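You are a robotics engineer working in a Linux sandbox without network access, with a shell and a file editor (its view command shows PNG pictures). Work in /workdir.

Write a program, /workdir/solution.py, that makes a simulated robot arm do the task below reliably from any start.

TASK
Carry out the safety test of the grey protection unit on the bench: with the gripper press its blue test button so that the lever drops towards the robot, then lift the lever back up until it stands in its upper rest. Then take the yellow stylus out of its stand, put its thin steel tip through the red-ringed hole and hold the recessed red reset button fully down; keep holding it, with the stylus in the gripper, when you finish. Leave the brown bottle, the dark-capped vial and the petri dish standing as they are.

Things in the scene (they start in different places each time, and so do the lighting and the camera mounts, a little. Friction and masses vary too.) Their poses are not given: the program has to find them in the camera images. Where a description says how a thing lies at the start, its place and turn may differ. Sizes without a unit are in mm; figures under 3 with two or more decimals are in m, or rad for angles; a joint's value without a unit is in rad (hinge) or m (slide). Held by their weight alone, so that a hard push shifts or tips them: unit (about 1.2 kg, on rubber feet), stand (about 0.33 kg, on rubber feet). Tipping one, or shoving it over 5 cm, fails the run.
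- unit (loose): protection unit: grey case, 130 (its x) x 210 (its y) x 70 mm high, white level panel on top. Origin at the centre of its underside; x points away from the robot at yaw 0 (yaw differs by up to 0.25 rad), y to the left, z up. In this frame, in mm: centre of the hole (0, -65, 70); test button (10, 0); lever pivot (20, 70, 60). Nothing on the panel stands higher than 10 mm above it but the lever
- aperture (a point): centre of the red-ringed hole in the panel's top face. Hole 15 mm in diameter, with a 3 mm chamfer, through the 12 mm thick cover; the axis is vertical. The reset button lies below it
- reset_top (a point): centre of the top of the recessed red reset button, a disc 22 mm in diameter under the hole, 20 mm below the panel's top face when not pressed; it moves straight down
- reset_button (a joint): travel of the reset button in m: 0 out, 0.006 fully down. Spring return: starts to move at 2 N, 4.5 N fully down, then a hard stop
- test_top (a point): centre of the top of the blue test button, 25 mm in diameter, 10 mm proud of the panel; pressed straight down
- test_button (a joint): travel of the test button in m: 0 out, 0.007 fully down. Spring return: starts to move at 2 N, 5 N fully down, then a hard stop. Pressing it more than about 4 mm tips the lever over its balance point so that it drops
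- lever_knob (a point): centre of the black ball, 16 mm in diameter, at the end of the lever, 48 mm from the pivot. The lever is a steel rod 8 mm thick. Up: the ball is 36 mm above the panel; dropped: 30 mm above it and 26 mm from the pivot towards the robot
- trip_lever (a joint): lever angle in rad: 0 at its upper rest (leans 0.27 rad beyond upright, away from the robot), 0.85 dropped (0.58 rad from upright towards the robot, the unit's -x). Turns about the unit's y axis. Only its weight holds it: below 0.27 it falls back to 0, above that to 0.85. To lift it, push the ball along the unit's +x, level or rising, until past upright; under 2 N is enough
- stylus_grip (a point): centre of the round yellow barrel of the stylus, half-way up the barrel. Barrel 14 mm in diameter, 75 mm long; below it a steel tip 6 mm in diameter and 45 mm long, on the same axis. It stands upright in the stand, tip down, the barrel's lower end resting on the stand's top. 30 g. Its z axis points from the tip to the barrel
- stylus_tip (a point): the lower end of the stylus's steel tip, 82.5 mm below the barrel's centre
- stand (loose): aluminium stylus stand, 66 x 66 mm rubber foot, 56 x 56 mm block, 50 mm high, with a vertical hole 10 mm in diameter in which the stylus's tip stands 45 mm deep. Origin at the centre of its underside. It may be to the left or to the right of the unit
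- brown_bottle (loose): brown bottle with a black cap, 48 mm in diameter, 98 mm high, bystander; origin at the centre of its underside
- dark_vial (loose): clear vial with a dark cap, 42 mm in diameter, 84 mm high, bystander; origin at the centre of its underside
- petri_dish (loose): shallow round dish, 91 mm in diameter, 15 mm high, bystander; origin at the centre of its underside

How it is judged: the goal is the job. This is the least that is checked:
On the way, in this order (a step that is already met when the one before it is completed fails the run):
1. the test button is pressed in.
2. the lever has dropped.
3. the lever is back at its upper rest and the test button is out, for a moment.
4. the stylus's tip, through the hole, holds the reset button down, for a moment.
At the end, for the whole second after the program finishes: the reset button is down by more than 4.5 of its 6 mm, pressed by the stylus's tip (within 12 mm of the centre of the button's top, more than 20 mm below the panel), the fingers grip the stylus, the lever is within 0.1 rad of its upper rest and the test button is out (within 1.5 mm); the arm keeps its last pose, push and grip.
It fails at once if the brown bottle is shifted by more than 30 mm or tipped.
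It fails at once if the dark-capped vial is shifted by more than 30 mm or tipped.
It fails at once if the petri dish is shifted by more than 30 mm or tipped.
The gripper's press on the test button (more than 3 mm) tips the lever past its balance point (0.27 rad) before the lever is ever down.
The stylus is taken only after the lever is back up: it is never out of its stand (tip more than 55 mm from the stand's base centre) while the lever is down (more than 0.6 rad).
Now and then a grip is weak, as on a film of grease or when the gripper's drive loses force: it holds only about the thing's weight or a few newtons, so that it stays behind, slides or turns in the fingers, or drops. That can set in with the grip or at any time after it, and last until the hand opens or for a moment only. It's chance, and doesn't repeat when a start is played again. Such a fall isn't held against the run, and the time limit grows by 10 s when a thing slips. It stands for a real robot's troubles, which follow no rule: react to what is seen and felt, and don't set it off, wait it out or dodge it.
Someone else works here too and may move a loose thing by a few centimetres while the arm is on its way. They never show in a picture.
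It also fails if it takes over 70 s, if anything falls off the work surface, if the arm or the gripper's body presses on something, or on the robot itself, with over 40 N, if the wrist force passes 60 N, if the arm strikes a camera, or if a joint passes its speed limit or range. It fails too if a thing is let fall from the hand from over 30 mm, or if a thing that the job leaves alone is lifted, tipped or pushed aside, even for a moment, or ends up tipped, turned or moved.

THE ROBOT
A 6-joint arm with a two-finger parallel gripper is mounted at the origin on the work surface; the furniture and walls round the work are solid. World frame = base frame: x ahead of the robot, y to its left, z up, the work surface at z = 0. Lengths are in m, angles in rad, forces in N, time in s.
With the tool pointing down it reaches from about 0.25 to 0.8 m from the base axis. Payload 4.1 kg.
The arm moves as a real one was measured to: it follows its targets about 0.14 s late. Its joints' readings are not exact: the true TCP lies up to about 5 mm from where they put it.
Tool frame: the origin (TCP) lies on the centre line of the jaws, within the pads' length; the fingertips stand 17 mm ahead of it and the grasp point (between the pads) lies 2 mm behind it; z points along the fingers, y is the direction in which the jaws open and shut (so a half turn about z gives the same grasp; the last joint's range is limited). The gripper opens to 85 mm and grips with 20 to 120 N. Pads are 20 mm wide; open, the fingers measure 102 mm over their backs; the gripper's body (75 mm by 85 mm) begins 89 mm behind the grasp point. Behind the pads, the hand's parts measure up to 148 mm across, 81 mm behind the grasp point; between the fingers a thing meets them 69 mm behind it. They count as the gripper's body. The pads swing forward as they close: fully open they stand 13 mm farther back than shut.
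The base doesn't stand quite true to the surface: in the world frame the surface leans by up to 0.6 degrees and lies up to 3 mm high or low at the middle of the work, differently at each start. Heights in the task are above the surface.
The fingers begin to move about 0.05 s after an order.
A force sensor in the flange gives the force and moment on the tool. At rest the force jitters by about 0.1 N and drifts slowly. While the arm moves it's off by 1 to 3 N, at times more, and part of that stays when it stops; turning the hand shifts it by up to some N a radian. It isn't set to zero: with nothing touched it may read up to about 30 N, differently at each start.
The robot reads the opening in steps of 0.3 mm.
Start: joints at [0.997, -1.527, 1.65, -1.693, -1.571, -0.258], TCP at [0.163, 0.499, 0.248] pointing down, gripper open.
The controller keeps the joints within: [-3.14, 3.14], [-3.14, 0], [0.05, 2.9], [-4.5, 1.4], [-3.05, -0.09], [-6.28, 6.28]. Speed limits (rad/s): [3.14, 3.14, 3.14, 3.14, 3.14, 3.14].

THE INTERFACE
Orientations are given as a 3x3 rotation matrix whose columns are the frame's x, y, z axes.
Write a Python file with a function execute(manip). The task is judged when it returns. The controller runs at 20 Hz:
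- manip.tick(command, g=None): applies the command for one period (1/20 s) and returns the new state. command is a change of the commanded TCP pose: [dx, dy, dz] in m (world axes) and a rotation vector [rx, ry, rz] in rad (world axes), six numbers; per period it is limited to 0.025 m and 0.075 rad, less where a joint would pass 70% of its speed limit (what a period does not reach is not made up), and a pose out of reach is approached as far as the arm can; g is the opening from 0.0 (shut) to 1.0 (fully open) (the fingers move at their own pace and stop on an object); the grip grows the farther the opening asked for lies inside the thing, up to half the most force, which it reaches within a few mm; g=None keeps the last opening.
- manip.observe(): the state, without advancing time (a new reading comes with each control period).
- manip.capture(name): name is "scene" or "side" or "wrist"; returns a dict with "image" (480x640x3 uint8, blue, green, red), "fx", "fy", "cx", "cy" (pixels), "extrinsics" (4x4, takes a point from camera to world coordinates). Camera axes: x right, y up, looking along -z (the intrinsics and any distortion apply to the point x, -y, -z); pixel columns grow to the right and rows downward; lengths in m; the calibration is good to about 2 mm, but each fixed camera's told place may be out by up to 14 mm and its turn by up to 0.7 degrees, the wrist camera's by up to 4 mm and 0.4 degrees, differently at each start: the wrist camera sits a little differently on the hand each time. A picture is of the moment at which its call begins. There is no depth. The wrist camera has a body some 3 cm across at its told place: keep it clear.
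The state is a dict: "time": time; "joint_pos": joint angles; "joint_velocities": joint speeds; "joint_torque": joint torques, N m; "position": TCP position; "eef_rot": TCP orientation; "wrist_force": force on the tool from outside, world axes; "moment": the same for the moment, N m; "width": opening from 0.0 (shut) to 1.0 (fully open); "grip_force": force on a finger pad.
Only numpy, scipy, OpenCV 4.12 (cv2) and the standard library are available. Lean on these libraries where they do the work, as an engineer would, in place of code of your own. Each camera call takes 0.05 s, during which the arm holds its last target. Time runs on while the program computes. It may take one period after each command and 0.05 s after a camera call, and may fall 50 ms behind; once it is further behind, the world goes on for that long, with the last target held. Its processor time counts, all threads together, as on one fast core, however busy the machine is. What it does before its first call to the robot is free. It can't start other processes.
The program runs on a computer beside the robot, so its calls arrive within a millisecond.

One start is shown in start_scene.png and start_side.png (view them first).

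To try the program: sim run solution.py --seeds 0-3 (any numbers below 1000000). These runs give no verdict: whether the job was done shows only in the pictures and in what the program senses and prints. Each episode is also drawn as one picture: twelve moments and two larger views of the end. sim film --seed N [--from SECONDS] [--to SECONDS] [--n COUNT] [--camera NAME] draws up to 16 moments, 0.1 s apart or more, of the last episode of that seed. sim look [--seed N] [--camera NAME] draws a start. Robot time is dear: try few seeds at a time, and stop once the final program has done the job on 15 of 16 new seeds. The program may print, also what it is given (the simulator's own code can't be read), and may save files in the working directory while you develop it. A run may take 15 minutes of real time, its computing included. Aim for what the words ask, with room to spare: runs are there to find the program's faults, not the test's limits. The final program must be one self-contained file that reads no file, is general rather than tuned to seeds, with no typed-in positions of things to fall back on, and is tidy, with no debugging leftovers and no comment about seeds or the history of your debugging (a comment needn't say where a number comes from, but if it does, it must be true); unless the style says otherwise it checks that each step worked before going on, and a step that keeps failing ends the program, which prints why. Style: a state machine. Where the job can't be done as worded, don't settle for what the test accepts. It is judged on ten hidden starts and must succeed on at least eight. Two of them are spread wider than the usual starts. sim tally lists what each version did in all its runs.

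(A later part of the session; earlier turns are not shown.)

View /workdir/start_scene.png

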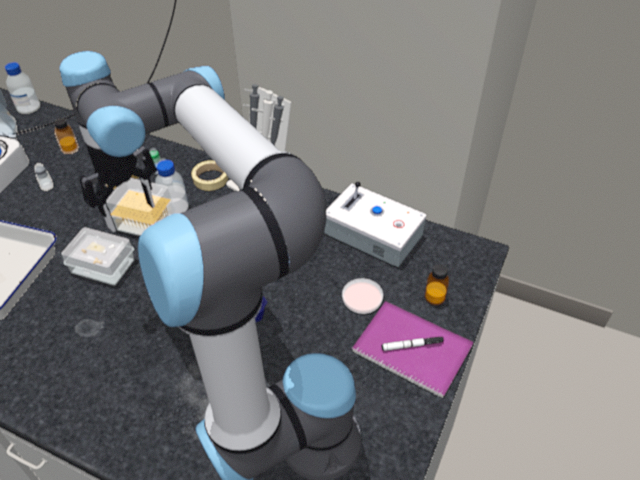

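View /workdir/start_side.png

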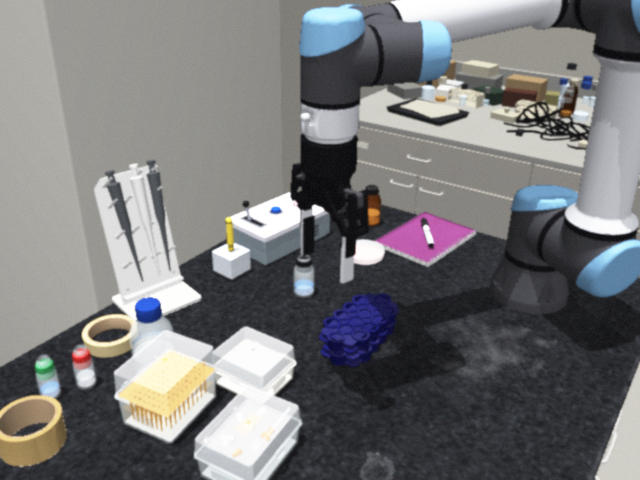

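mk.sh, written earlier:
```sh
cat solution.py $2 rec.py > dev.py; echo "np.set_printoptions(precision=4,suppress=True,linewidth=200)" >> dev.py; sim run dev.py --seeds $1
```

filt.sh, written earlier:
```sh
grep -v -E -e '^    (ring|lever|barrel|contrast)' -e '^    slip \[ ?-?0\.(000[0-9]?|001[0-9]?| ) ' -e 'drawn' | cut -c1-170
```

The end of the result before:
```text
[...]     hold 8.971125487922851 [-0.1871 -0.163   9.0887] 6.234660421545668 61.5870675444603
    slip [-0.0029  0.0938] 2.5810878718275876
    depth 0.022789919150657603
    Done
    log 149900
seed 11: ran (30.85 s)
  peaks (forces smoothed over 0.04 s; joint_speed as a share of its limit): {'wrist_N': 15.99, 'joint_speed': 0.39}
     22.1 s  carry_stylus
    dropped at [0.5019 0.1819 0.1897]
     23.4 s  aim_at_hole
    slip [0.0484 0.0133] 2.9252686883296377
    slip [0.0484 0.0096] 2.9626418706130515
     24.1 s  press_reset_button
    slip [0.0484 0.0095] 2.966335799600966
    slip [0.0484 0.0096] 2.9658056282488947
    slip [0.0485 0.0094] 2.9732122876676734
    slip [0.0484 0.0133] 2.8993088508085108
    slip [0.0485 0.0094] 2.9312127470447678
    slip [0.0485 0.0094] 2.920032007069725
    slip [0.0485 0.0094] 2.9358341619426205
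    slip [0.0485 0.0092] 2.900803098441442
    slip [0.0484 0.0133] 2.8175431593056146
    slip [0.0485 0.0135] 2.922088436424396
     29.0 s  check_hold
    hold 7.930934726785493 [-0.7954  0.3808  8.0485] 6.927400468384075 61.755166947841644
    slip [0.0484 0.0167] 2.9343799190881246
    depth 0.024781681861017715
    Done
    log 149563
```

```bash
cd /workdir; sed -n '/^seed 9/,/^seed 10/p' o2.txt | head -3;  sed -n '/^seed 9/,/^seed 10/p' o2.txt | sed -n '/carry/,/57.0 s/p' | cut -c1-130;  sed -n '/^seed 9/,/^seed 10/p' o2.txt | tail -4; sed -n '/^seed 10/,/^seed 11/p' o2.txt | sed -n '/pick_up/,/58.4 s/p' | cut -c1-100; ls -t d/s_* | head -3; python3 -c "
import pickle,glob,os
for f in sorted(glob.glob('d/s_*'),key=os.path.getmtime)[-3:]:
  sh=pickle.load(open(f,'rb')); print(f,[(i,round(c['st']['time'],1)) for i,c in enumerate(sh)][15:48])"
```

```text
seed 9: stopped at 80.00 s: out of time (80.0 s)
  peaks (forces smoothed over 0.04 s; joint_speed as a share of its limit): {'wrist_N': 16.94, 'joint_speed': 0.48}; upsets: ['unit was moved 22 mm at 5.0 s']
  printed:
     27.2 s  carry_stylus
    dropped at [0.5443 0.1249 0.1913]
     28.3 s  aim_at_hole
    slip [ 0.0551 -0.0056] 1.5920569031037142
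    slip [0.0437 0.0967] 19.223215989816648
             the stylus has fallen
     29.1 s  find_stylus
    barrel [0.5745 0.1696 0.088 ] [-0.378  -0.6285 -0.6797] 0.437183603795338
    lever 67.4375 178.14583333333334
    posts [[ 0.5067 -0.0118  0.042   0.0464]
     [ 0.5573  0.2657  0.018   0.1184]
     [ 0.4042  0.3685  0.03    0.0944]
     [ 0.3918  0.2594  0.028   0.0804]
     [ 0.3342  0.1106  0.046   0.0114]]
    barrel [0.5871 0.1713 0.0784] [0.0192 0.3431 0.9391] 9.912856325431926
    barrel [0.5874 0.1713 0.0777] [0.0203 0.3579 0.9335] 9.962592303682287
    barrel [0.6042 0.1761 0.0471] [ 0.7401  0.5381 -0.4035] 14.69328587854747
    barrel [0.5726 0.1748 0.0942] [-0.3395 -0.6073 -0.7183] 0.7888407906223046
    lever 70.9375 242.9375
    posts [[ 0.5067 -0.0118  0.042   0.0464]
     [ 0.5582  0.2673  0.018   0.1184]
     [ 0.4043  0.3591  0.03    0.0944]
     [ 0.3907  0.2622  0.028   0.0804]
     [ 0.6965 -0.0891  0.046   0.0114]
     [ 0.334   0.1121  0.046   0.0114]]
    barrel [0.5718 0.1638 0.1016] [ 0.7852  0.5062 -0.3567] 6.524832767220725
    barrel [0.5619 0.1616 0.1164] [0.2101 0.5134 0.8321] 1.3710192754998214
    barrel [0.5717 0.1639 0.1019] [ 0.7844  0.5035 -0.3622] 6.540582489215173
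    barrel [0.3466 0.5896 0.0859] [ 0.2059 -0.7167 -0.6663] 12.671617650141696
    barrel [0.5209 0.54   0.1065] [-0.2203 -0.6997 -0.6797] 8.40656727786792
    barrel [0.5871 0.1706 0.0843] [ 0.0187 -0.32   -0.9472] 0.6979304271341203
    lever 93.125 122.47916666666667
    posts [[ 0.5067 -0.0118  0.042   0.0464]
     [ 0.5576  0.2654  0.018   0.1184]
     [ 0.4049  0.3646  0.03    0.0944]
     [ 0.3409  0.6366  0.03    0.0944]
     [ 0.5676  0.1902  0.028   0.0804]
     [ 0.3895  0.2591  0.028   0.0804]
     [ 0.6688  0.2243  0.046   0.0114]
     [ 0.3355  0.1101  0.046   0.0114]]
    barrel [0.5661 0.1623 0.1083] [0.3059 0.5571 0.772 ] 0.5594583838167565
    barrel [0.5661 0.1623 0.1083] [0.3059 0.5571 0.772 ] 0.5595704141230181
    barrel [0.5718 0.1657 0.1009] [ 0.7249  0.6823 -0.0943] 4.086720518110506
     40.1 s  pick_up_stylus
    plan (array([0.5661, 0.1623, 0.1083]), array([-0.3059, -0.5571, -0.772 ])) [0.5661 0.1623 0.1083] 4.2102162190564485 -0.0
    grip [0.     0.0001 0.6888] [ 1.6  2.2  1.8  1.5  1.2  0.5  0.9  4.3  8.8 13.3 17.1 16.8  0.9  0.6 -0.5 -1.1 -1.4 -1.3 -1.8 -1
    slip [-0.0002 -0.009 ] 0.30213244301195036
     45.2 s  stand_stylus_up
     46.9 s  aim_at_hole
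    slip [-0.0037  0.1983] 4.6830571311778755
    slip [-0.0002 -0.0114] 0.16245668633969435
    slip [-0.0067  0.3085] 6.042853433876343
    slip [-0.0002 -0.0063] 3.3547944227564925
    slip [-0.0065  0.3044] 6.077920065750951
    lever 66.39583333333333 205.625
             the hole is not where it was
     57.0 s  aim_at_hole
    slip [0.0037 0.0478] 2.692791732046268
seed 10: ran (65.1 s)
seed 9 drawn, picture: /workdir/pics/film_27_9.png
seed 10 drawn, picture: /workdir/pics/film_27_10.png
     28.1 s  pick_up_stylus
    plan (array([0.3777, 0.1451, 0.0774]), array([ 0.9345, -0.356 , -0.    ])) [0.382  0.1435 0.0926
    surface 0.08825810702111703 0.0895747710871918
    grip [-0.0082  0.0112  1.2708] [-0.7 -0.3  0.   0.4  0.7  1.3  3.1  6.6 11.2 15.6 19.  21.4  1. 
    slip [-0.0001 -0.0188] 0.272011164477449
     38.0 s  regrip_on_panel
    slip [-0.0003  0.0115] 0.1372142817839337
    ring [-0.0004  0.0003  0.    ]
    surface 0.08867192434951203 0.09017477325741792
    grip [-0.0057  0.0127  0.821 ] [-0.1  0.2  0.6  0.9  0.8  0.5  1.6  5.5 10.3 14.6 17.9 19.8  1.2
     45.9 s  stand_stylus_up
     48.8 s  aim_at_hole
    slip [-0.0005  0.0127] 0.24774966928923056
    slip [-0.0005  0.0123] 0.2294856023760615
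    ring [0.0019 0.001  0.    ]
     49.5 s  press_reset_button
    slip [-0.0006  0.0105] 0.23451437874076717
    slip [-0.0006  0.0107] 0.2778692103458615
     51.9 s  check_hold
    hold 8.717515200010407 [-0.5593 -0.5714  8.8283] 6.234660421545668 61.59128934144974
    slip [-0.0006  0.0073] 0.38862052580189865
    depth -0.0014176485167177316
             the tip is not on the reset button
     52.3 s  back_off
     53.3 s  aim_at_hole
    slip [-0.0001  0.0004] 0.21547979086367372
    slip [-0.0001 -0.0012] 0.18647204388350325
    ring [ 0. -0.  0.]
     53.9 s  press_reset_button
    slip [-0.0006  0.0155] 0.16383599310685168
    slip [-0.0006  0.0152] 0.1695205894933319
     56.2 s  check_hold
    hold 8.847091612801162 [-0.4649 -0.7192  8.9195] 6.234660421545668 61.61710470914841
    slip [-0.0006  0.0072] 0.4837012436359991
    depth -0.0017201138798822735
             the tip is not on the reset button
     56.7 s  back_off
     57.7 s  aim_at_hole
    slip [-0.0001 -0.0008] 0.21487668858857178
    slip [-0.0001 -0.0008] 0.1944895501820946
    ring [-0.      0.0002  0.    ]
     58.4 s  press_reset_button
d/s_149900.pkl
d/s_149563.pkl
d/s_148401.pkl
d/s_148401.pkl [(15, 22.2), (16, 23.4), (17, 24.8), (18, 25.3), (19, 25.4), (20, 26.6), (21, 26.9), (22, 27.2), (23, 27.5), (24, 27.8), (25, 28.1), (26, 28.4), (27, 28.7), (28, 29.0), (29, 29.3), (30, 29.6), (31, 30.9)]
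d/s_149563.pkl [(15, 22.1), (16, 23.4), (17, 24.1), (18, 24.2), (19, 25.4), (20, 25.8), (21, 26.1), (22, 26.4), (23, 26.6), (24, 26.9), (25, 27.2), (26, 27.6), (27, 27.9), (28, 28.1), (29, 29.4), (30, 29.5)]
d/s_149900.pkl [(15, 22.1), (16, 23.2), (17, 24.6), (18, 26.0), (19, 27.1), (20, 28.1), (21, 36.4), (22, 38.0), (23, 40.0), (24, 40.0), (25, 45.0), (26, 48.8), (27, 49.5), (28, 49.5), (29, 50.8), (30, 51.1), (31, 52.3), (32, 53.3), (33, 53.9), (34, 54.0), (35, 55.2), (36, 55.5), (37, 56.7), (38, 57.7), (39, 58.4), (40, 58.5), (41, 59.7), (42, 60.0), (43, 60.3), (44, 60.6), (45, 60.9), (46, 61.2), (47, 61.5)]
```

```bash
cd /workdir; python3 sheet.py d/s_149900.pkl 21,24,25,28,30,35,41,47,-1; sim film --seed 9 --from 28.5 --to 58 --n 16 --camera wrist
```

View /workdir/m.png

```text
picture: /workdir/pics/part_1_9.png
```

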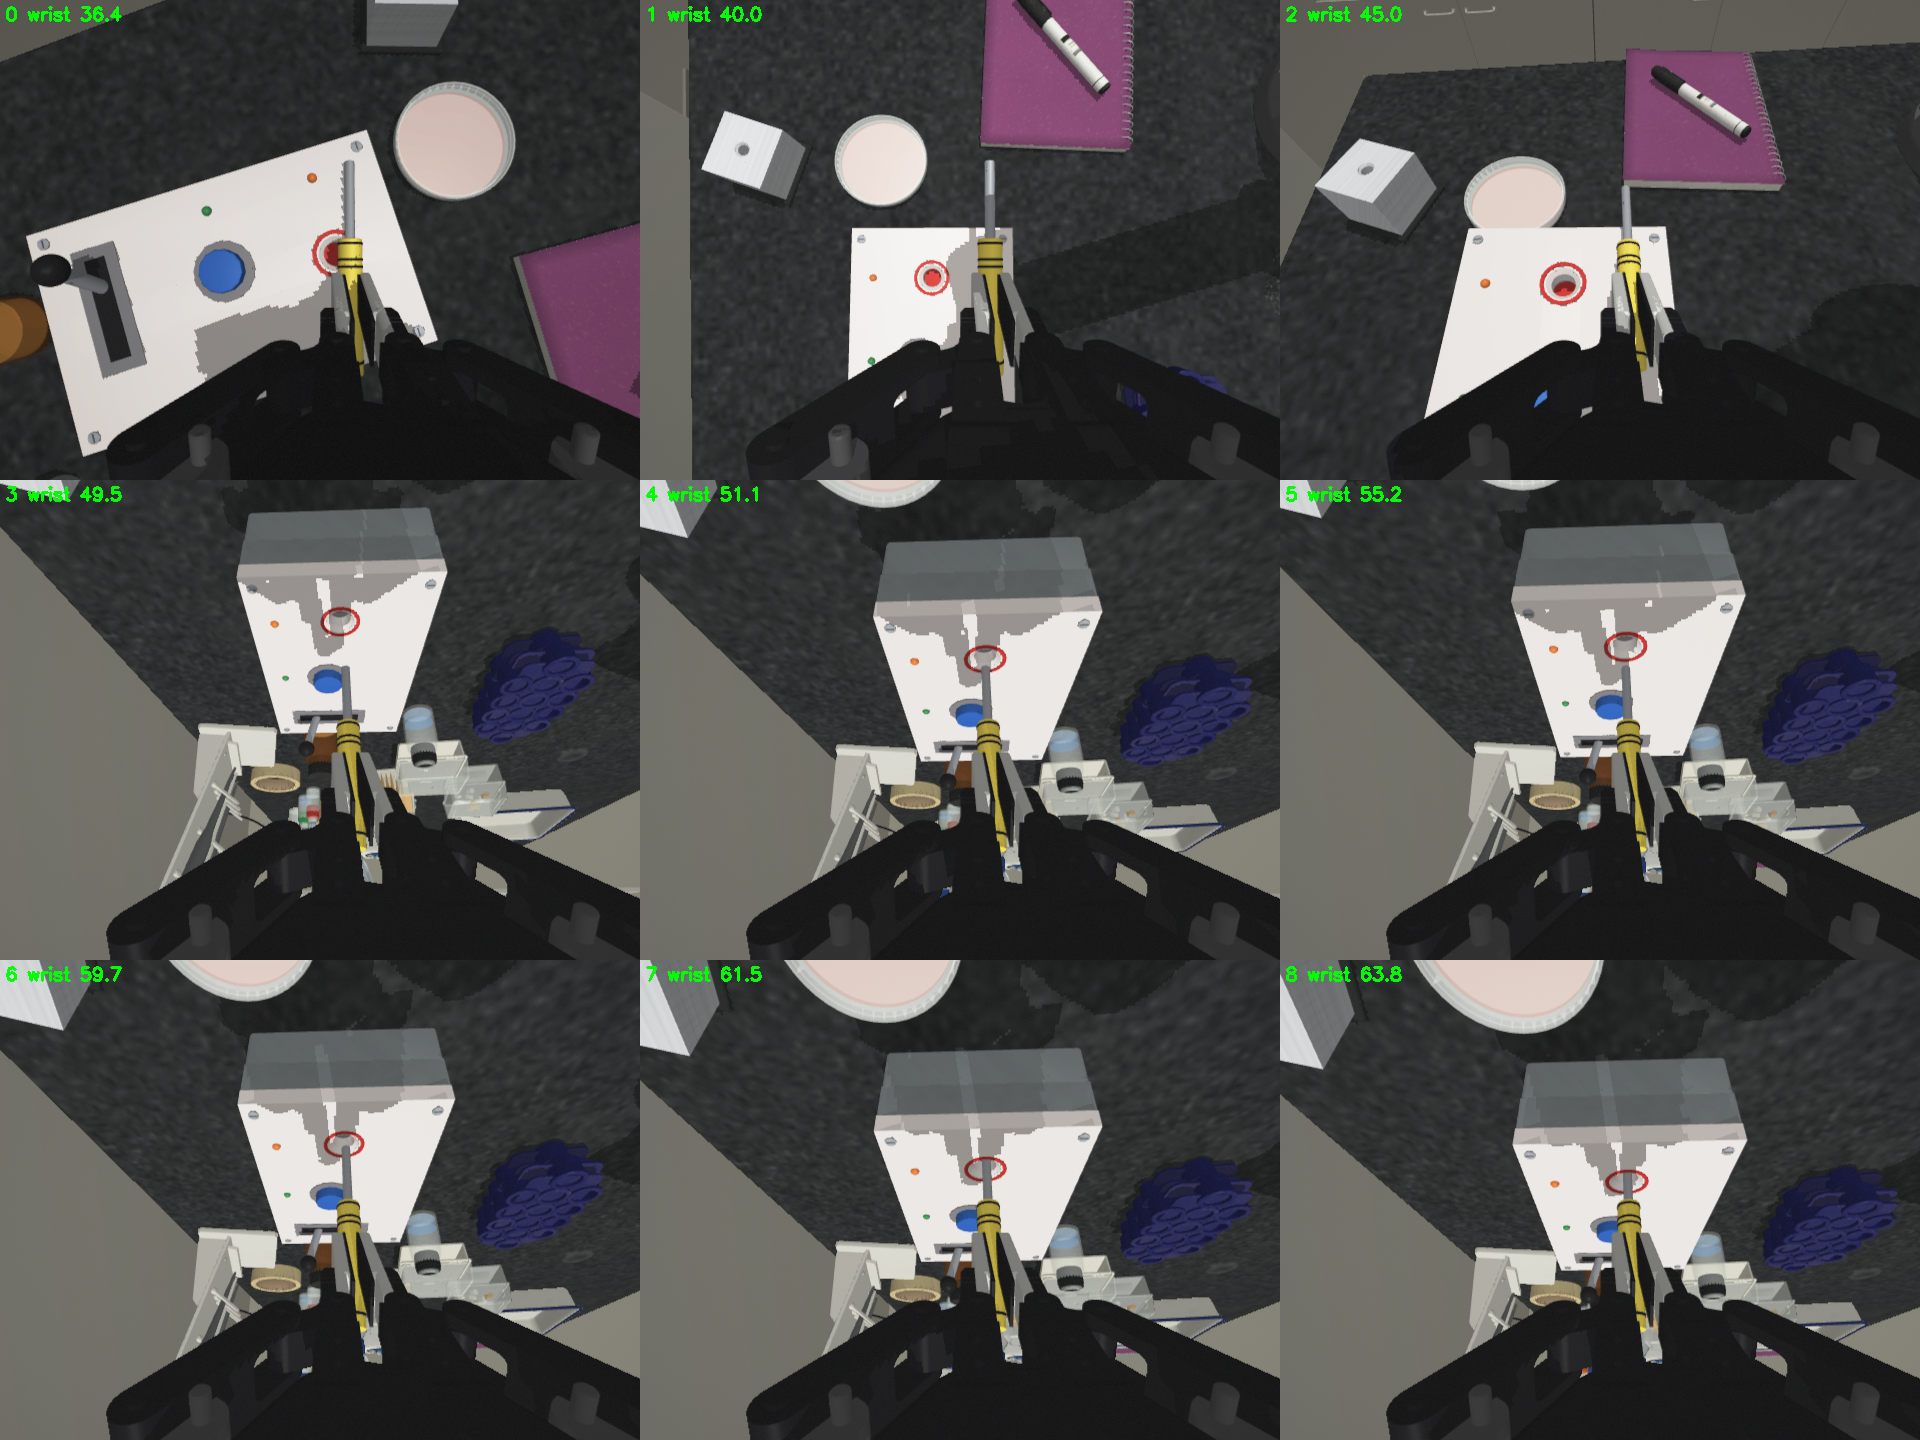

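View /workdir/pics/part_1_9.png

```bash
cd /workdir; cat > a5.py <<'E'
import pickle,cv2,numpy as np
from solution import *
np.set_printoptions(precision=4,suppress=True)
sh=pickle.load(open('d/s_149900.pkl','rb')); mount=np.array([ 0.0026,0.0028-.0008,0.0007+.0032,-0.0004,-0.003,-0.0024])
for i,held in ((21,[-0.0082,0.0112,1.2708]),(25,[-0.0057,0.0127,0.821]),(25,[-0.0057,0.0127,0.785]),(31,[-0.0057,0.0127,0.821])):
    c=sh[i];v=View(c,mount);st=c['st'];ce,a=held_pose(np.array(held));P=st['position']+np.array([ce+t*a for t in (.0825,.0375,-.0375)])@st['eef_rot'].T
    print(i,v.project(P).round(1).ravel(),P[0], v.marks('red',0.0699))
print(v.at_height(np.array([346,188.]),.072))
o=[cv2.resize(sh[i]['image'][140:400,310:400],None,fx=4,fy=4,interpolation=0) for i in (21,25,31)]
cv2.imwrite('m.png',np.hstack(o))
for c,g,s in pickle.load(open('d/t_149900.pkl','rb')):
    if 41.2<s['time']<45.3 and round(s['time']*20)%2==0: print(round(s['time'],2),g,s['position'],s['wrist_force'].round(1),round(s['width']*85,1),round(s['grip_force'],1))
E
python3 a5.py
```

View /workdir/m.png

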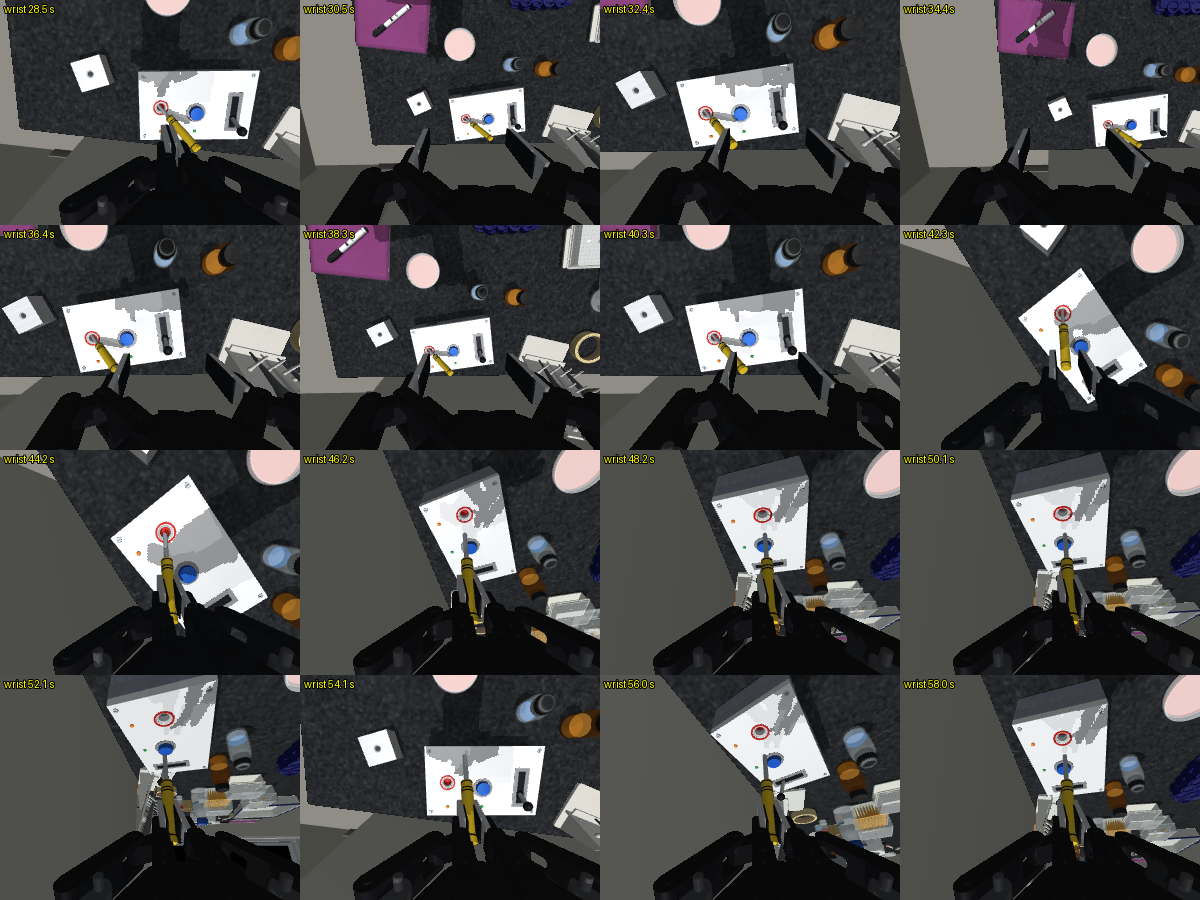

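```text
21 [348.3 159.5 348.9 238.1 349.9 374.2] [0.4551 0.1158 0.0785] []
25 [344.2 183.3 346.7 241.7 352.3 370.3] [0.3651 0.0765 0.0814] [array([0.4077, 0.1415, 0.0699])]
25 [343.9 186.2 346.6 242.8 352.5 369.8] [0.3651 0.0764 0.0784] [array([0.4077, 0.1415, 0.0699])]
31 [344.2 183.3 346.7 241.7 352.3 370.3] [0.4103 0.1443 0.0713] [array([0.4093, 0.1434, 0.0699])]
[0.4092 0.1485 0.072 ]
41.3 None [0.3689 0.1544 0.098 ] [ 5.  11.1  6.9] 6.6 62.2
41.4 None [0.3689 0.1544 0.098 ] [ 4.8 10.9  6.8] 6.6 62.2
41.5 None [0.3689 0.1545 0.0974] [ 5.3 10.8  6.9] 6.6 62.2
41.6 None [0.3689 0.1544 0.0962] [ 5.  10.5  6.6] 6.6 62.2
41.7 None [0.3689 0.1544 0.0949] [ 5.4 10.8  6.7] 6.6 62.2
41.8 None [0.3689 0.1544 0.0935] [ 5.4 11.2  6.4] 6.6 62.2
41.9 None [0.3689 0.1544 0.0921] [ 5.  11.   7.2] 6.6 62.2
42.0 None [0.3693 0.1544 0.0913] [ 0.9 11.7 27.8] 6.6 63.9
42.1 0.32 [0.3692 0.1544 0.0914] [ 5.4 11.   7.6] 12.5 4.0
42.2 0.32 [0.3689 0.1544 0.0912] [ 5.4 10.9  7. ] 26.3 0.0
42.3 None [0.3689 0.1545 0.0912] [ 5.2 10.7  6.9] 27.4 0.0
42.4 None [0.3689 0.1545 0.0914] [ 4.6 10.5  7.2] 27.4 0.0
42.5 None [0.3689 0.1549 0.0921] [ 4.7 10.3  7.5] 27.4 0.0
42.6 None [0.3689 0.1559 0.0932] [ 5.6 10.   6.3] 27.4 0.0
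42.7 None [0.369  0.1574 0.0942] [ 5.4 10.   6.8] 27.4 0.0
42.8 None [0.369  0.1591 0.095 ] [ 5.5 11.3  6.8] 27.4 0.0
42.9 None [0.3692 0.1608 0.0953] [ 5.5 11.2  6.4] 27.4 0.0
43.0 None [0.3694 0.1624 0.0952] [ 4.8 11.5  7.4] 27.4 0.0
43.1 None [0.3697 0.1633 0.095 ] [ 4.7 11.3  6.4] 27.4 0.0
43.2 None [0.3698 0.1637 0.095 ] [ 5.2 10.9  6.7] 27.4 0.0
43.3 None [0.3698 0.1637 0.0951] [ 5.1 10.3  7.2] 27.4 0.0
43.4 None [0.3699 0.1637 0.0952] [ 5.3 10.2  7.1] 27.4 0.0
43.5 None [0.3699 0.1637 0.0952] [ 5.1 10.2  6.9] 27.4 0.0
43.6 None [0.3698 0.1637 0.0952] [ 5.  10.3  7.3] 27.4 0.0
43.7 None [0.3699 0.1637 0.0946] [5.5 9.8 6.9] 27.4 0.0
43.8 None [0.3699 0.1637 0.0934] [ 5.4 10.6  7.5] 27.4 0.0
43.9 None [0.3699 0.1637 0.0921] [ 5.  10.8  7.3] 27.4 0.0
44.0 None [0.3699 0.1637 0.0907] [ 5.2 10.5  7. ] 27.4 0.0
44.1 None [0.3699 0.1637 0.0893] [ 5.3 10.5  7.5] 27.4 0.1
44.2 None [0.37   0.1637 0.0883] [ 1.7 12.9 21.7] 27.4 7.1
44.3 None [0.3699 0.1637 0.0887] [ 3.3 11.3 13.2] 27.4 2.8
44.4 None [0.3699 0.1637 0.0902] [ 4.8 10.1  7.1] 27.4 0.0
44.5 None [0.3699 0.1637 0.0913] [ 5.1 10.3  6.8] 27.4 0.0
44.6 None [0.3699 0.1637 0.0916] [ 5.2 10.8  7.2] 27.4 0.0
44.7 0.0 [0.3699 0.1637 0.0917] [ 5.  10.5  7. ] 21.1 0.0
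44.8 0.0 [0.3699 0.1637 0.0918] [ 5.4 11.4 12.4] 7.3 51.3
44.9 0.0 [0.37   0.1637 0.0919] [ 4.8 11.1 10.6] 6.2 61.4
45.0 0.0 [0.37   0.1637 0.0919] [ 5.  10.9 10.2] 6.2 61.4
45.1 None [0.37   0.1637 0.0919] [ 5.  11.1  9.9] 6.2 61.4
45.2 None [0.3698 0.1637 0.0929] [ 4.8 10.7  6. ] 6.2 61.3
```

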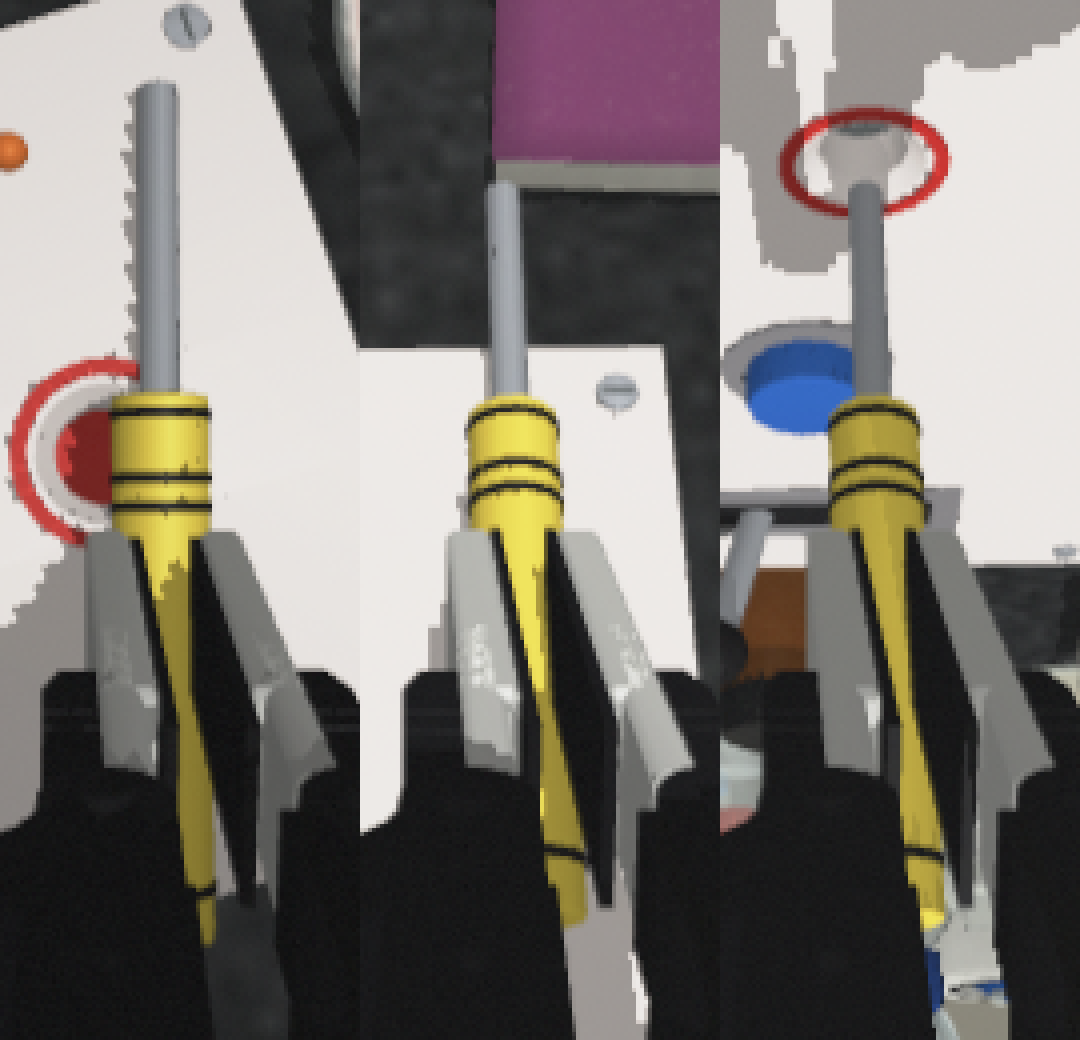

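```bash
cd /workdir; cat > e7.py <<'E'
import ed
from ed import *
rep('''That is mostly the sides, so the fit goes by the ends.
    """
    doubts = np.array([slide_doubt, 0.1])
''','''That is mostly the sides, so the fit goes by the ends.
    In a slanted grip only the end near the tip is in plain view, which shows sliding but not turning.
    """
    slanted = held[2] > SLANTED
    doubts = np.array([slide_doubt, 1e-4 if slanted else 0.1])
''')
rep("None if it isn't there.\n\n    `hidden`","None if it can't be made out.\n\n    `hidden`")
rep('''    lengthwise = normalised(view.project(centre + 0.01 * axis) - view.project(centre))
    weights = np.where(np.abs(CIRCLE @ lengthwise) > 0.96, 1.0, 0.1)
''','''    tipwards = CIRCLE @ normalised(view.project(centre + 0.01 * axis) - view.project(centre))
    weights = 1.0 * (tipwards > 0.98) if slanted else np.where(np.abs(tipwards) > 0.96, 1.0, 0.1)
''')
rep('''    missing = outline_errors(view, outline, *in_world(fit.x))
    print('slip', fit.x * doubts, np.abs(missing - hidden).mean()) #DEV
    return slipped(held, pivot, *fit.x * doubts) if np.abs(missing - hidden).mean() < 8.0 else None''','''    error = np.abs(fit.fun[:len(CIRCLE)]).sum() / weights.sum()
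    print('slip', fit.x * doubts, error) #DEV
    plausible = error < 5.0 and (np.abs(fit.x * doubts) < (0.065, 0.6)).all()
    return slipped(held, pivot, *fit.x * doubts) if plausible else None''')
rep('''        if held is None or not self.fingers_on_barrel():
            return np.inf
        before, self.held = self.tip_offset(), held
''','''        before = self.tip_offset()
        if held is not None:
            self.held = held
''')
rep('''        state = self.manip.observe()
        held = fit_held''','''        if not self.fingers_on_barrel():
            return np.inf
        state = self.manip.observe()
        held = fit_held''')
rep("STEEP = 1.15","SLANTED = 0.3  # a grip with the stylus turned more than this from the fingers' direction\nSTEEP = 1.15")
rep("if self.held[2] > 0.25 else","if self.held[2] > SLANTED else")
rep("(0.0, -0.009, 0.009)","(0.0, 0.007, -0.007)")
rep("centre, axis = self.arm.position + rot @ centre, rot @ axis\n","centre, axis = self.arm.position + rot @ centre, normalised(rot @ axis * (1.0, 1.0, 0.0))\n")
rep('''            views = []
            for side in (-0.045, 0.045):
                self.arm.move(in_free_space(rough + (0.04, 0.0, 0.0), ground + 0.2) + (0.0, side, 0.0))
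                views.append(self.look())
            self.fallen = fit_fallen(views, rough)
            if self.fallen is not None:
                return True
''','''            x, y = np.clip(rough[:2] + (0.05, 0.045), FREE_LOW, (WALL_X - 0.08, FREE_HIGH[1]))
            views = []
            for point in ((x, y - 0.09, ground + 0.22), (x, y, ground + 0.22)):
                self.arm.move(point)
                views.append(self.look())
            for pair in combinations(views + [overview], 2):
                self.fallen = fit_fallen(pair, rough)
                if self.fallen is not None:
                    return True
''')
rep("from collections import Counter\n","from collections import Counter\nfrom itertools import combinations\n")
rep("    if error > 1.0:\n","    if error > 0.8:\n")
rep('''            self.posts += [(x, y, radius, ground + top)
                           for x, y, _ in overview.patches(colour, ground + height, least, most)]''','''            patches = overview.patches(colour, ground + height, least, most)
            self.posts += [(*patch[:2], radius, ground + top) for patch in patches if self.beside_unit(patch)]''')
rep('''        self.arm.rise(0.2, settle=False)
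        for point in SURVEY''','''        self.arm.rise(0.2, settle=False)
        for point in SURVEY''')
save()
E
python3 e7.py; cat > tail.sh <<'E'
awk '/^seed.*(ran|stopped)/{print;p=0;next} /peaks/{print;next} /carry_stylus/{p=1} p' $1 | bash filt.sh | grep -v -e '^     \[' -e posts| cut -c1-140
E
bash mk.sh 9-10 x.py > o2.txt; bash tail.sh o2.txt; (echo DROP=4; cat xd.py) > x.py;  bash mk.sh 12,14 x.py > o3.txt; bash tail.sh o3.txt
```

```text
seed 9: ran (46.55 s)
  peaks (forces smoothed over 0.04 s; joint_speed as a share of its limit): {'wrist_N': 16.94, 'joint_speed': 0.45}; upsets: ['unit was move
     27.2 s  carry_stylus
    dropped at [0.5443 0.1249 0.1913]
     28.3 s  aim_at_hole
    slip [ 0.0551 -0.0056] 1.0161433955906394
             the stylus has fallen
     29.1 s  find_stylus
     32.2 s  pick_up_stylus
    plan (array([0.5653, 0.1624, 0.1106]), array([-0.2935, -0.5529, -0.7798])) [0.5653 0.1624 0.1106] 4.224440355065967 -0.0
    grip [0.     0.0001 0.6764] [ 2.7  3.3  3.6  3.5  3.3  2.3  2.7  6.  10.4 14.6 17.9 16.9 -0.   0.9 -0.3 -1.4 -2.1 -2.4 -2.2 -2.2 -1.4 -0
     37.5 s  stand_stylus_up
     39.1 s  aim_at_hole
     39.8 s  press_reset_button
     44.7 s  check_hold
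    hold 8.332023221403178 [-1.8895 -0.38    8.6032] 9.005620608899298 62.20062240958214
    depth 0.025459420384797954
    Done
    log 151447
seed 10: ran (56.15 s)
  peaks (forces smoothed over 0.04 s; joint_speed as a share of its limit): {'wrist_N': 20.03, 'joint_speed': 0.47}
     23.2 s  carry_stylus
    dropped at [0.4237 0.1314 0.1939]
     24.6 s  aim_at_hole
             the stylus has fallen
     24.6 s  find_stylus
     28.0 s  pick_up_stylus
    plan (array([0.3776, 0.1451, 0.0777]), array([ 0.9339, -0.3575,  0.    ])) [0.3818 0.1435 0.0929] -0.3656391972608817 -0.3
    surface 0.0884605008443014 0.0899429490614854
    grip [-0.0082  0.0113  1.2708] [-0.7 -0.3  0.1  0.4  0.7  1.3  3.1  6.6 11.2 15.6 19.  21.4  1.   1.3  1.5  1.6  1.1  0.5 -0.1  0.3  0.3
     38.0 s  regrip_on_panel
    surface 0.08889402048217347 0.09047496543663712
    grip [-0.0057  0.0127  0.7908] [ 0.1  0.4  0.6  0.7  0.7  0.2  0.6  4.4  9.1 13.6 17.1 19.6  1.2  1.4  1.7  1.6  1.5  1.2  1.7  1.2  1. 
     45.9 s  stand_stylus_up
     48.8 s  aim_at_hole
     49.5 s  press_reset_button
     54.3 s  check_hold
    hold 8.74126016692485 [-0.6309 -0.3113  8.8925] 6.234660421545668 61.40695005655289
    depth 0.02467451606128128
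    Done
    log 151516
2 run
seed 12: ran (54.85 s)
  peaks (forces smoothed over 0.04 s; joint_speed as a share of its limit): {'wrist_N': 16.86, 'joint_speed': 0.52}
     22.8 s  carry_stylus
    dropped at [0.4553 0.3003 0.1955]
     24.7 s  aim_at_hole
             the stylus has fallen
     24.7 s  find_stylus
     28.2 s  pick_up_stylus
    plan (array([0.5632, 0.2562, 0.0069]), array([-0.9399,  0.3415,  0.    ])) [0.5632 0.2562 0.0199] 2.793059341354605 -0.0
    surface 0.016695900398614086 0.016895963497260285
    grip [0.     0.011  1.5708] [-1.1 -0.3  0.6  1.8  2.6  3.8  5.9  9.1 13.  16.9 20.2 22.4  2.3  1.8  1.7  1.5  1.3  0.5  0.2 -0.3 -0.3  0
     35.4 s  regrip_on_panel
    surface 0.0890633344691106 0.0919352222360272
    grip [-0.0057  0.0127  0.7908] [-0.3  0.3  1.   1.5  2.1  2.9  5.2 10.4 16.3 21.4 25.  24.8  1.4  2.1  2.   1.9  1.2  0.6  1.2  0.8  0.6
     44.6 s  stand_stylus_up
     47.5 s  aim_at_hole
     48.1 s  press_reset_button
     53.0 s  check_hold
    hold 8.431571051855952 [-0.6705 -0.1984  8.3936] 6.234660421545668 61.749158799648285
    depth 0.024733572650367353
    Done
    log 152060
seed 14: stopped at 50.50 s: the arm or the gripper's body pressed on something with over 40 N (arm wrist2 on column_c0) (50.5 s)
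  peaks (forces smoothed over 0.04 s; joint_speed as a share of its limit): {'wrist_N': 24.16, 'joint_speed': 0.56}
     22.4 s  carry_stylus
    dropped at [0.4909 0.0211 0.193 ]
     23.4 s  aim_at_hole
             the stylus has fallen
     23.4 s  find_stylus
     26.9 s  pick_up_stylus
    plan (array([ 0.5584, -0.0172,  0.0055]), array([ 0.9694, -0.2456, -0.    ])) [ 0.5628 -0.0183  0.0207] -0.24815760784276558 -0.3
    surface 0.01773841492745345 0.01772580157070629
    grip [-0.0082  0.0112  1.2708] [ 0.6  4.8  8.5 11.8 14.1 15.9 17.9 21.1 24.5 26.7 27.3 26.1 -0.4 -0.   0.3  0.6  0.5 -0.1 -0.  -0.1  0.4
     37.8 s  regrip_on_panel
    surface 0.08703894987217088 0.08920526150990755
    grip [-0.0057  0.0127  0.7908] [ 2.8  3.5  4.1  4.3  4.3  4.4  5.9 10.6 15.8 20.2 23.3 22.3  0.1  0.2  0.6  1.2  0.7  0.7  1.3  1.2  1.5
     46.0 s  stand_stylus_up
     48.9 s  aim_at_hole
             the stylus has fallen
     48.9 s  find_stylus
2 run
```

```bash
cd /workdir; sim film --seed 14 --from 44 --to 50.5 --n 12 --camera side; sim film --seed 12 --from 30 --to 54 --n 12 --camera side
```

View /workdir/pics/part_2_14.png

View /workdir/pics/part_3_12.png

```text
picture: /workdir/pics/part_2_14.png
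picture: /workdir/pics/part_3_12.png
```

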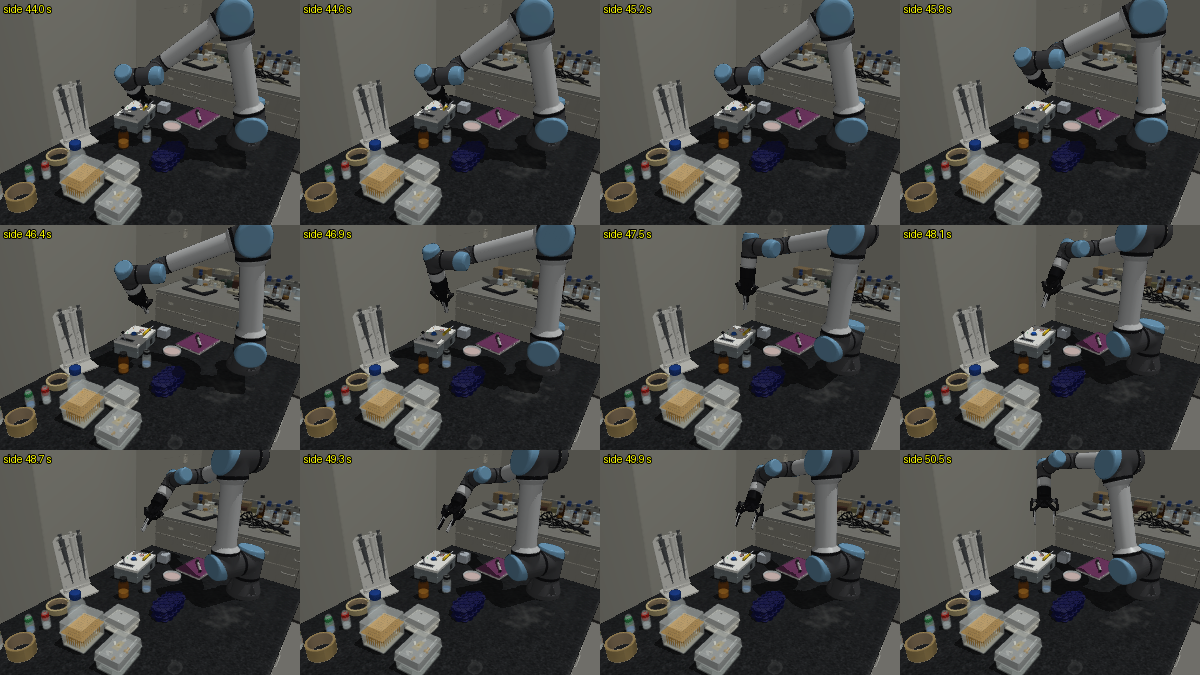

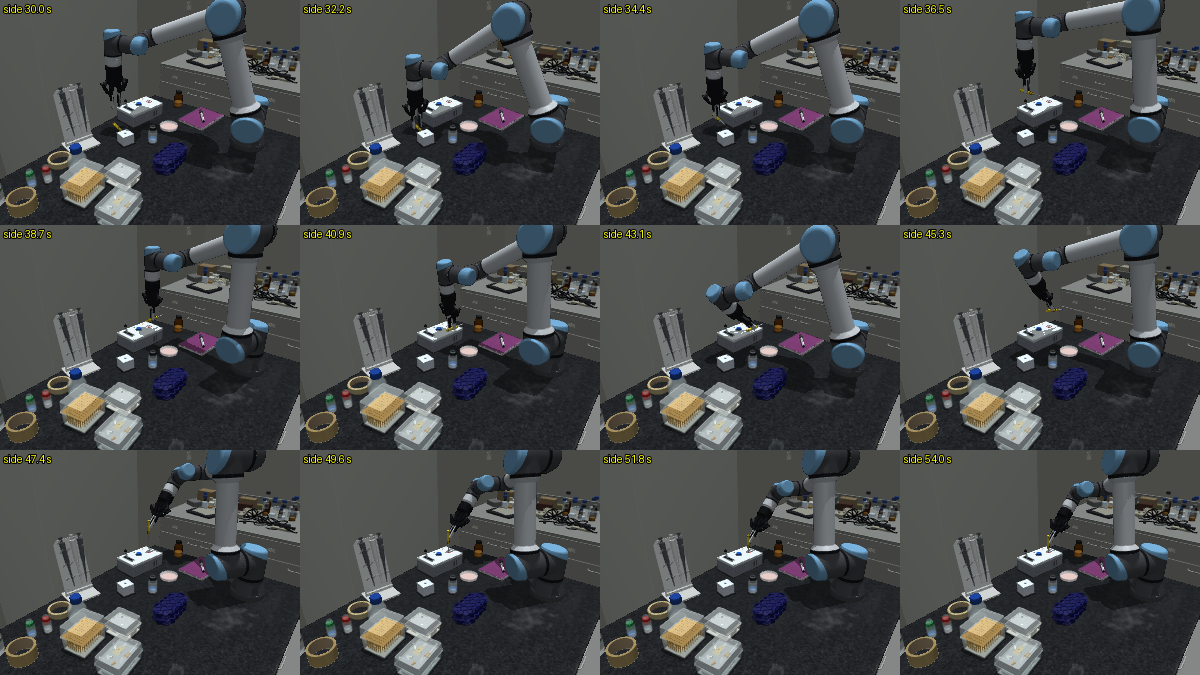

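```bash
cd /workdir; cat > e8.py <<'E'
import ed
from ed import *
repdef('move','''
    def move(self, goal, yaw=None, lean=None, opening=None, speed=0.4, via=None, limit=None, settle=True):
        """Moves to `goal`, curving towards `via`. Stops and returns False at a force over `limit`."""
        yaw, lean = self.yaw if yaw is None else yaw, self.lean if lean is None else lean
        if abs(yaw - self.yaw) > 0.6 and max(abs(lean), abs(self.lean)) > 0.25:
            # A leaning hand would swing the wrist round into the wall, so it turns upright.
            self.move(self.target, lean=0.0, opening=opening, settle=False)
            self.move(goal, yaw, opening=opening, speed=speed, settle=False)
            via = None
        start, goal, before = self.target, np.asarray(goal, float), self.force
        via = (start + goal) / 2 if via is None else via
        angles = np.array([self.yaw, self.lean])
        turn = (yaw, lean) - angles
        length = 2 * max(np.linalg.norm(via - start), np.linalg.norm(goal - via))
        duration = np.pi / 2 * max(length / speed, np.hypot(turn[0] / 1.4, turn[1] / 1.0))
        periods = int(np.ceil(max(duration, 1.6 * np.sqrt(length)) / PERIOD)) + 1
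        for s in (1 - np.cos(np.linspace(0, np.pi, periods + 1)[1:])) / 2:
            self.yaw, self.lean = angles + s * turn
            self.step((1 - s) ** 2 * start + 2 * s * (1 - s) * via + s ** 2 * goal, opening)
            if limit is not None and np.linalg.norm(self.force - before) > limit:
                self.step(self.position)  # takes back what the lagging arm has not yet followed
                return False
        if settle:
            self.settle()
        return True
''')
s=ed.s; a=s.index('    def halt'); b=s.index('    def rise'); ed.s=s[:a]+s[b:]
rep('''        if not self.shut_on(centre, axis):
            self.arm.wait(6, NARROW)
            return self.setback("the fingers missed the fallen stylus", self.find_stylus)
        self.arm.move(self.arm.target + 0.035 * (-axis if steep else UP), speed=0.1, settle=False)
''','''        away = -axis if steep else UP
        if not self.lift_off(centre, axis, away):
            return self.setback("the fingers can't hold the fallen stylus", self.find_stylus)
        self.arm.move(self.arm.target + 0.022 * away, speed=0.1, settle=False)
''')
rep('''        if not self.shut_on(centre, axis):
            self.arm.wait(6, NARROW)
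            return self.setback("the fingers missed the stylus on the panel", self.find_stylus)
''','''        if not self.lift_off(centre, axis, UP):
            return self.setback("the fingers can't hold the stylus on the panel", self.find_stylus)
''')
rep('''    def regrip_on_panel(self):''','''    def lift_off(self, centre, axis, away):
        """Grips the stylus and lifts it a little, once more if it stays behind; False with open fingers if not."""
        low = self.arm.target
        for _ in range(2):
            if self.arm.move(low, speed=0.06, limit=7.0) and self.shut_on(centre, axis):
                self.arm.move(low + 0.012 * away, speed=0.1)
                if self.sight_held() < 0.004 and self.grip_is_firm():
                    return True
            self.arm.wait(6, NARROW)
        return False

    def regrip_on_panel(self):''')
rep('''        if self.sight_held() > 0.01 or not self.sight_ring():
            return self.setback("can't lay the stylus on the panel", self.find_stylus)
''','''        if self.sight_held() == np.inf:
            return self.setback("the stylus has fallen again", self.find_stylus)
        if not self.sight_ring():
            self.check_lever(0.21)
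            return self.setback("the unit is not where it was", self.regrip_on_panel)
''')
rep('''        if abs(yaw - self.arm.yaw) > 0.5:
            self.arm.move(in_free_space(self.arm.target, 0.22), lean=0.0, settle=False)
            self.arm.move(in_free_space(on_unit(self.unit, HOLE), 0.22), yaw, settle=False)
''','''        if abs(yaw - self.arm.yaw) > 0.6:
            self.arm.move(in_free_space(self.arm.target, 0.22), lean=0.0, settle=False)
            self.arm.move(in_free_space(on_unit(self.unit, HOLE), 0.22), yaw, settle=False)
''')
rep("self.arm.move(in_free_space(self.arm.target, 0.21), settle=False)","self.arm.move(in_free_space(self.arm.target, 0.21), lean=0.0, settle=False)")
rep("        self.arm.move(np.r_[laid[:2], 0.17], yaw, level)\n","        self.arm.move(np.r_[laid[:2], 0.19], yaw, settle=False)\n        self.arm.move(np.r_[laid[:2], 0.17], lean=level)\n")
rep('''        self.arm.rise(0.2, settle=False)
        for point in SURVEY''','''        self.arm.rise(0.2, settle=False)
        for point in SURVEY''')
save()
E
python3 e8.py; bash mk.sh 14,16 x.py > o3.txt; bash tail.sh o3.txt
sed 's/if s.weak and g is not None and g>.2: s.weak=False/s.op=getattr(s,"op",0)+1 if (g is not None and g>.2) else 0\n            if s.op>5: s.weak=False/; s/            if s.weak:$/            if s.weak and not s.op:/; s/if s.last%10==0:/if 0:/' xw.py > xw2.py; bash mk.sh 17 xw2.py > o4.txt; bash tail.sh o4.txt
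```

```text
seed 14: ran (58.1 s)
  peaks (forces smoothed over 0.04 s; joint_speed as a share of its limit): {'wrist_N': 24.16, 'joint_speed': 0.49}
     22.4 s  carry_stylus
    dropped at [0.4909 0.0211 0.193 ]
     23.4 s  aim_at_hole
             the stylus has fallen
     23.4 s  find_stylus
     26.9 s  pick_up_stylus
    plan (array([ 0.5584, -0.0172,  0.0055]), array([ 0.9694, -0.2456, -0.    ])) [ 0.5628 -0.0183  0.0207] -0.24815760784276558 -0.3
    surface 0.01773841492745345 0.01772580157070629
    grip [-0.0082  0.0112  1.2708] [ 0.7  4.8  8.6 11.8 14.1 15.9 17.9 21.1 24.4 26.7 27.3 25.8 -0.4 -0.1  0.3  0.6  0.4 -0.2 -0.  -0.   0.6
     38.4 s  regrip_on_panel
    surface 0.08705563534595243 0.08921387750136152
    grip [-0.0058  0.0127  0.7908] [ 2.5  4.2  5.6  6.6  7.3  7.8  9.4 14.1 19.  23.  23.8 22.5  0.4  0.4  0.6  1.   0.8  0.3  0.9  0.7  1.3
     47.9 s  stand_stylus_up
     50.6 s  aim_at_hole
     51.3 s  press_reset_button
     56.2 s  check_hold
    hold 8.65037049736644 [-0.821  0.038  8.901] 6.234660421545668 61.764530539512634
    depth 0.025070033019159096
    Done
    log 153071
seed 16: ran (51.15 s)
  peaks (forces smoothed over 0.04 s; joint_speed as a share of its limit): {'wrist_N': 14.88, 'joint_speed': 0.5}; upsets: ['unit was moved
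     22.9 s  carry_stylus
    dropped at [0.4542 0.2695 0.1956]
     25.1 s  aim_at_hole
             the stylus has fallen
     25.1 s  find_stylus
     28.6 s  pick_up_stylus
    plan (array([0.4875, 0.1868, 0.0072]), array([-0.377 ,  0.9262,  0.    ])) [0.4837 0.1963 0.0228] 1.957314965002273 -0.62
    surface 0.020353473019240696 0.019818792686340826
    grip [-0.0163  0.0051  0.9508] [ 3.8  8.6 12.8 16.1 18.3 19.2 19.5 24.2 27.9 29.6 29.4 27.1 -1.2  0.3  0.6  1.3  0.8  0.8  2.4  1.6  1.8
    slip [-0. -0.] 6.845982937875306e-05
     37.7 s  stand_stylus_up
     43.7 s  aim_at_hole
    slip [-0. -0.] 5.501614913328012e-05
    slip [-0. -0.] 3.978297741014103e-05
     44.4 s  press_reset_button
    slip [-0. -0.] 5.2302451990726695e-05
    slip [-0. -0.] 6.386679871184242e-05
    slip [-0. -0.] 4.3116147651289793e-05
    slip [-0. -0.] 4.15446991155477e-05
    slip [-0. -0.] 6.617413862386456e-05
    slip [-0. -0.] 6.19855387071766e-05
    slip [-0. -0.] 4.3791653354219306e-05
    slip [-0. -0.] 5.423775564850075e-05
    slip [-0. -0.] 3.776332272309446e-05
     49.3 s  check_hold
    hold 8.480148281463494 [-0.8896 -0.4562  8.6501] 6.234660421545668 61.597686409950256
    slip [-0. -0.] 5.1247823535049974e-05
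    depth 0.026236859431961995
    Done
    log 153138
2 run
seed 17: ran (57.2 s)
  peaks (forces smoothed over 0.04 s; joint_speed as a share of its limit): {'wrist_N': 18.91, 'joint_speed': 0.44}
     22.6 s  carry_stylus
     23.9 s  aim_at_hole
     24.5 s  press_reset_button
    slip [-0.0032 -0.0036] 0.2666722604105122
    slip [-0.004  -0.0042] 0.4457055267279943
    depth 0.023571937630623846
    slip [-0.0042 -0.0016] 0.36552075486649815
             the stylus slides up in the fingers
     28.9 s  renew_grip
     30.1 s  back_off
     31.4 s  aim_at_hole
     31.4 s  press_reset_button
    slip [-0.0031  0.0064] 0.2716403238504727
    slip [-0.0047  0.0054] 0.22726757889211194
    slip [-0.0048  0.0051] 0.2239601579799967
    depth 0.023437651620151226
    slip [-0.0047  0.0052] 0.2254492220866582
             the stylus slides up in the fingers
     36.0 s  renew_grip
     37.4 s  find_stylus
     41.1 s  pick_up_stylus
    plan (array([0.5256, 0.0589, 0.1298]), array([ 0.0005,  0.0045, -1.    ])) [0.5256 0.0589 0.1298] 4.6008262654989425 0.00452799850889470
    grip [-0.  0.  0.] [ 2.3  1.2  0.3  0.3  0.8  1.5  1.8  1.3  1.3  1.6  2.1  0.6  4.4  2.4  0.9  0.1 -0.1 -0.3 -0.6 -0.7 -0.7 -0.5 -0.7 -
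     46.9 s  stand_stylus_up
     49.5 s  aim_at_hole
     50.1 s  press_reset_button
     55.4 s  check_hold
    hold 8.701662117117355 [-1.9765  0.0842  8.7277] 10.737470725995317 59.63515033945441
    depth 0.028706348346599173
    Done
    log 153661
1 run
```

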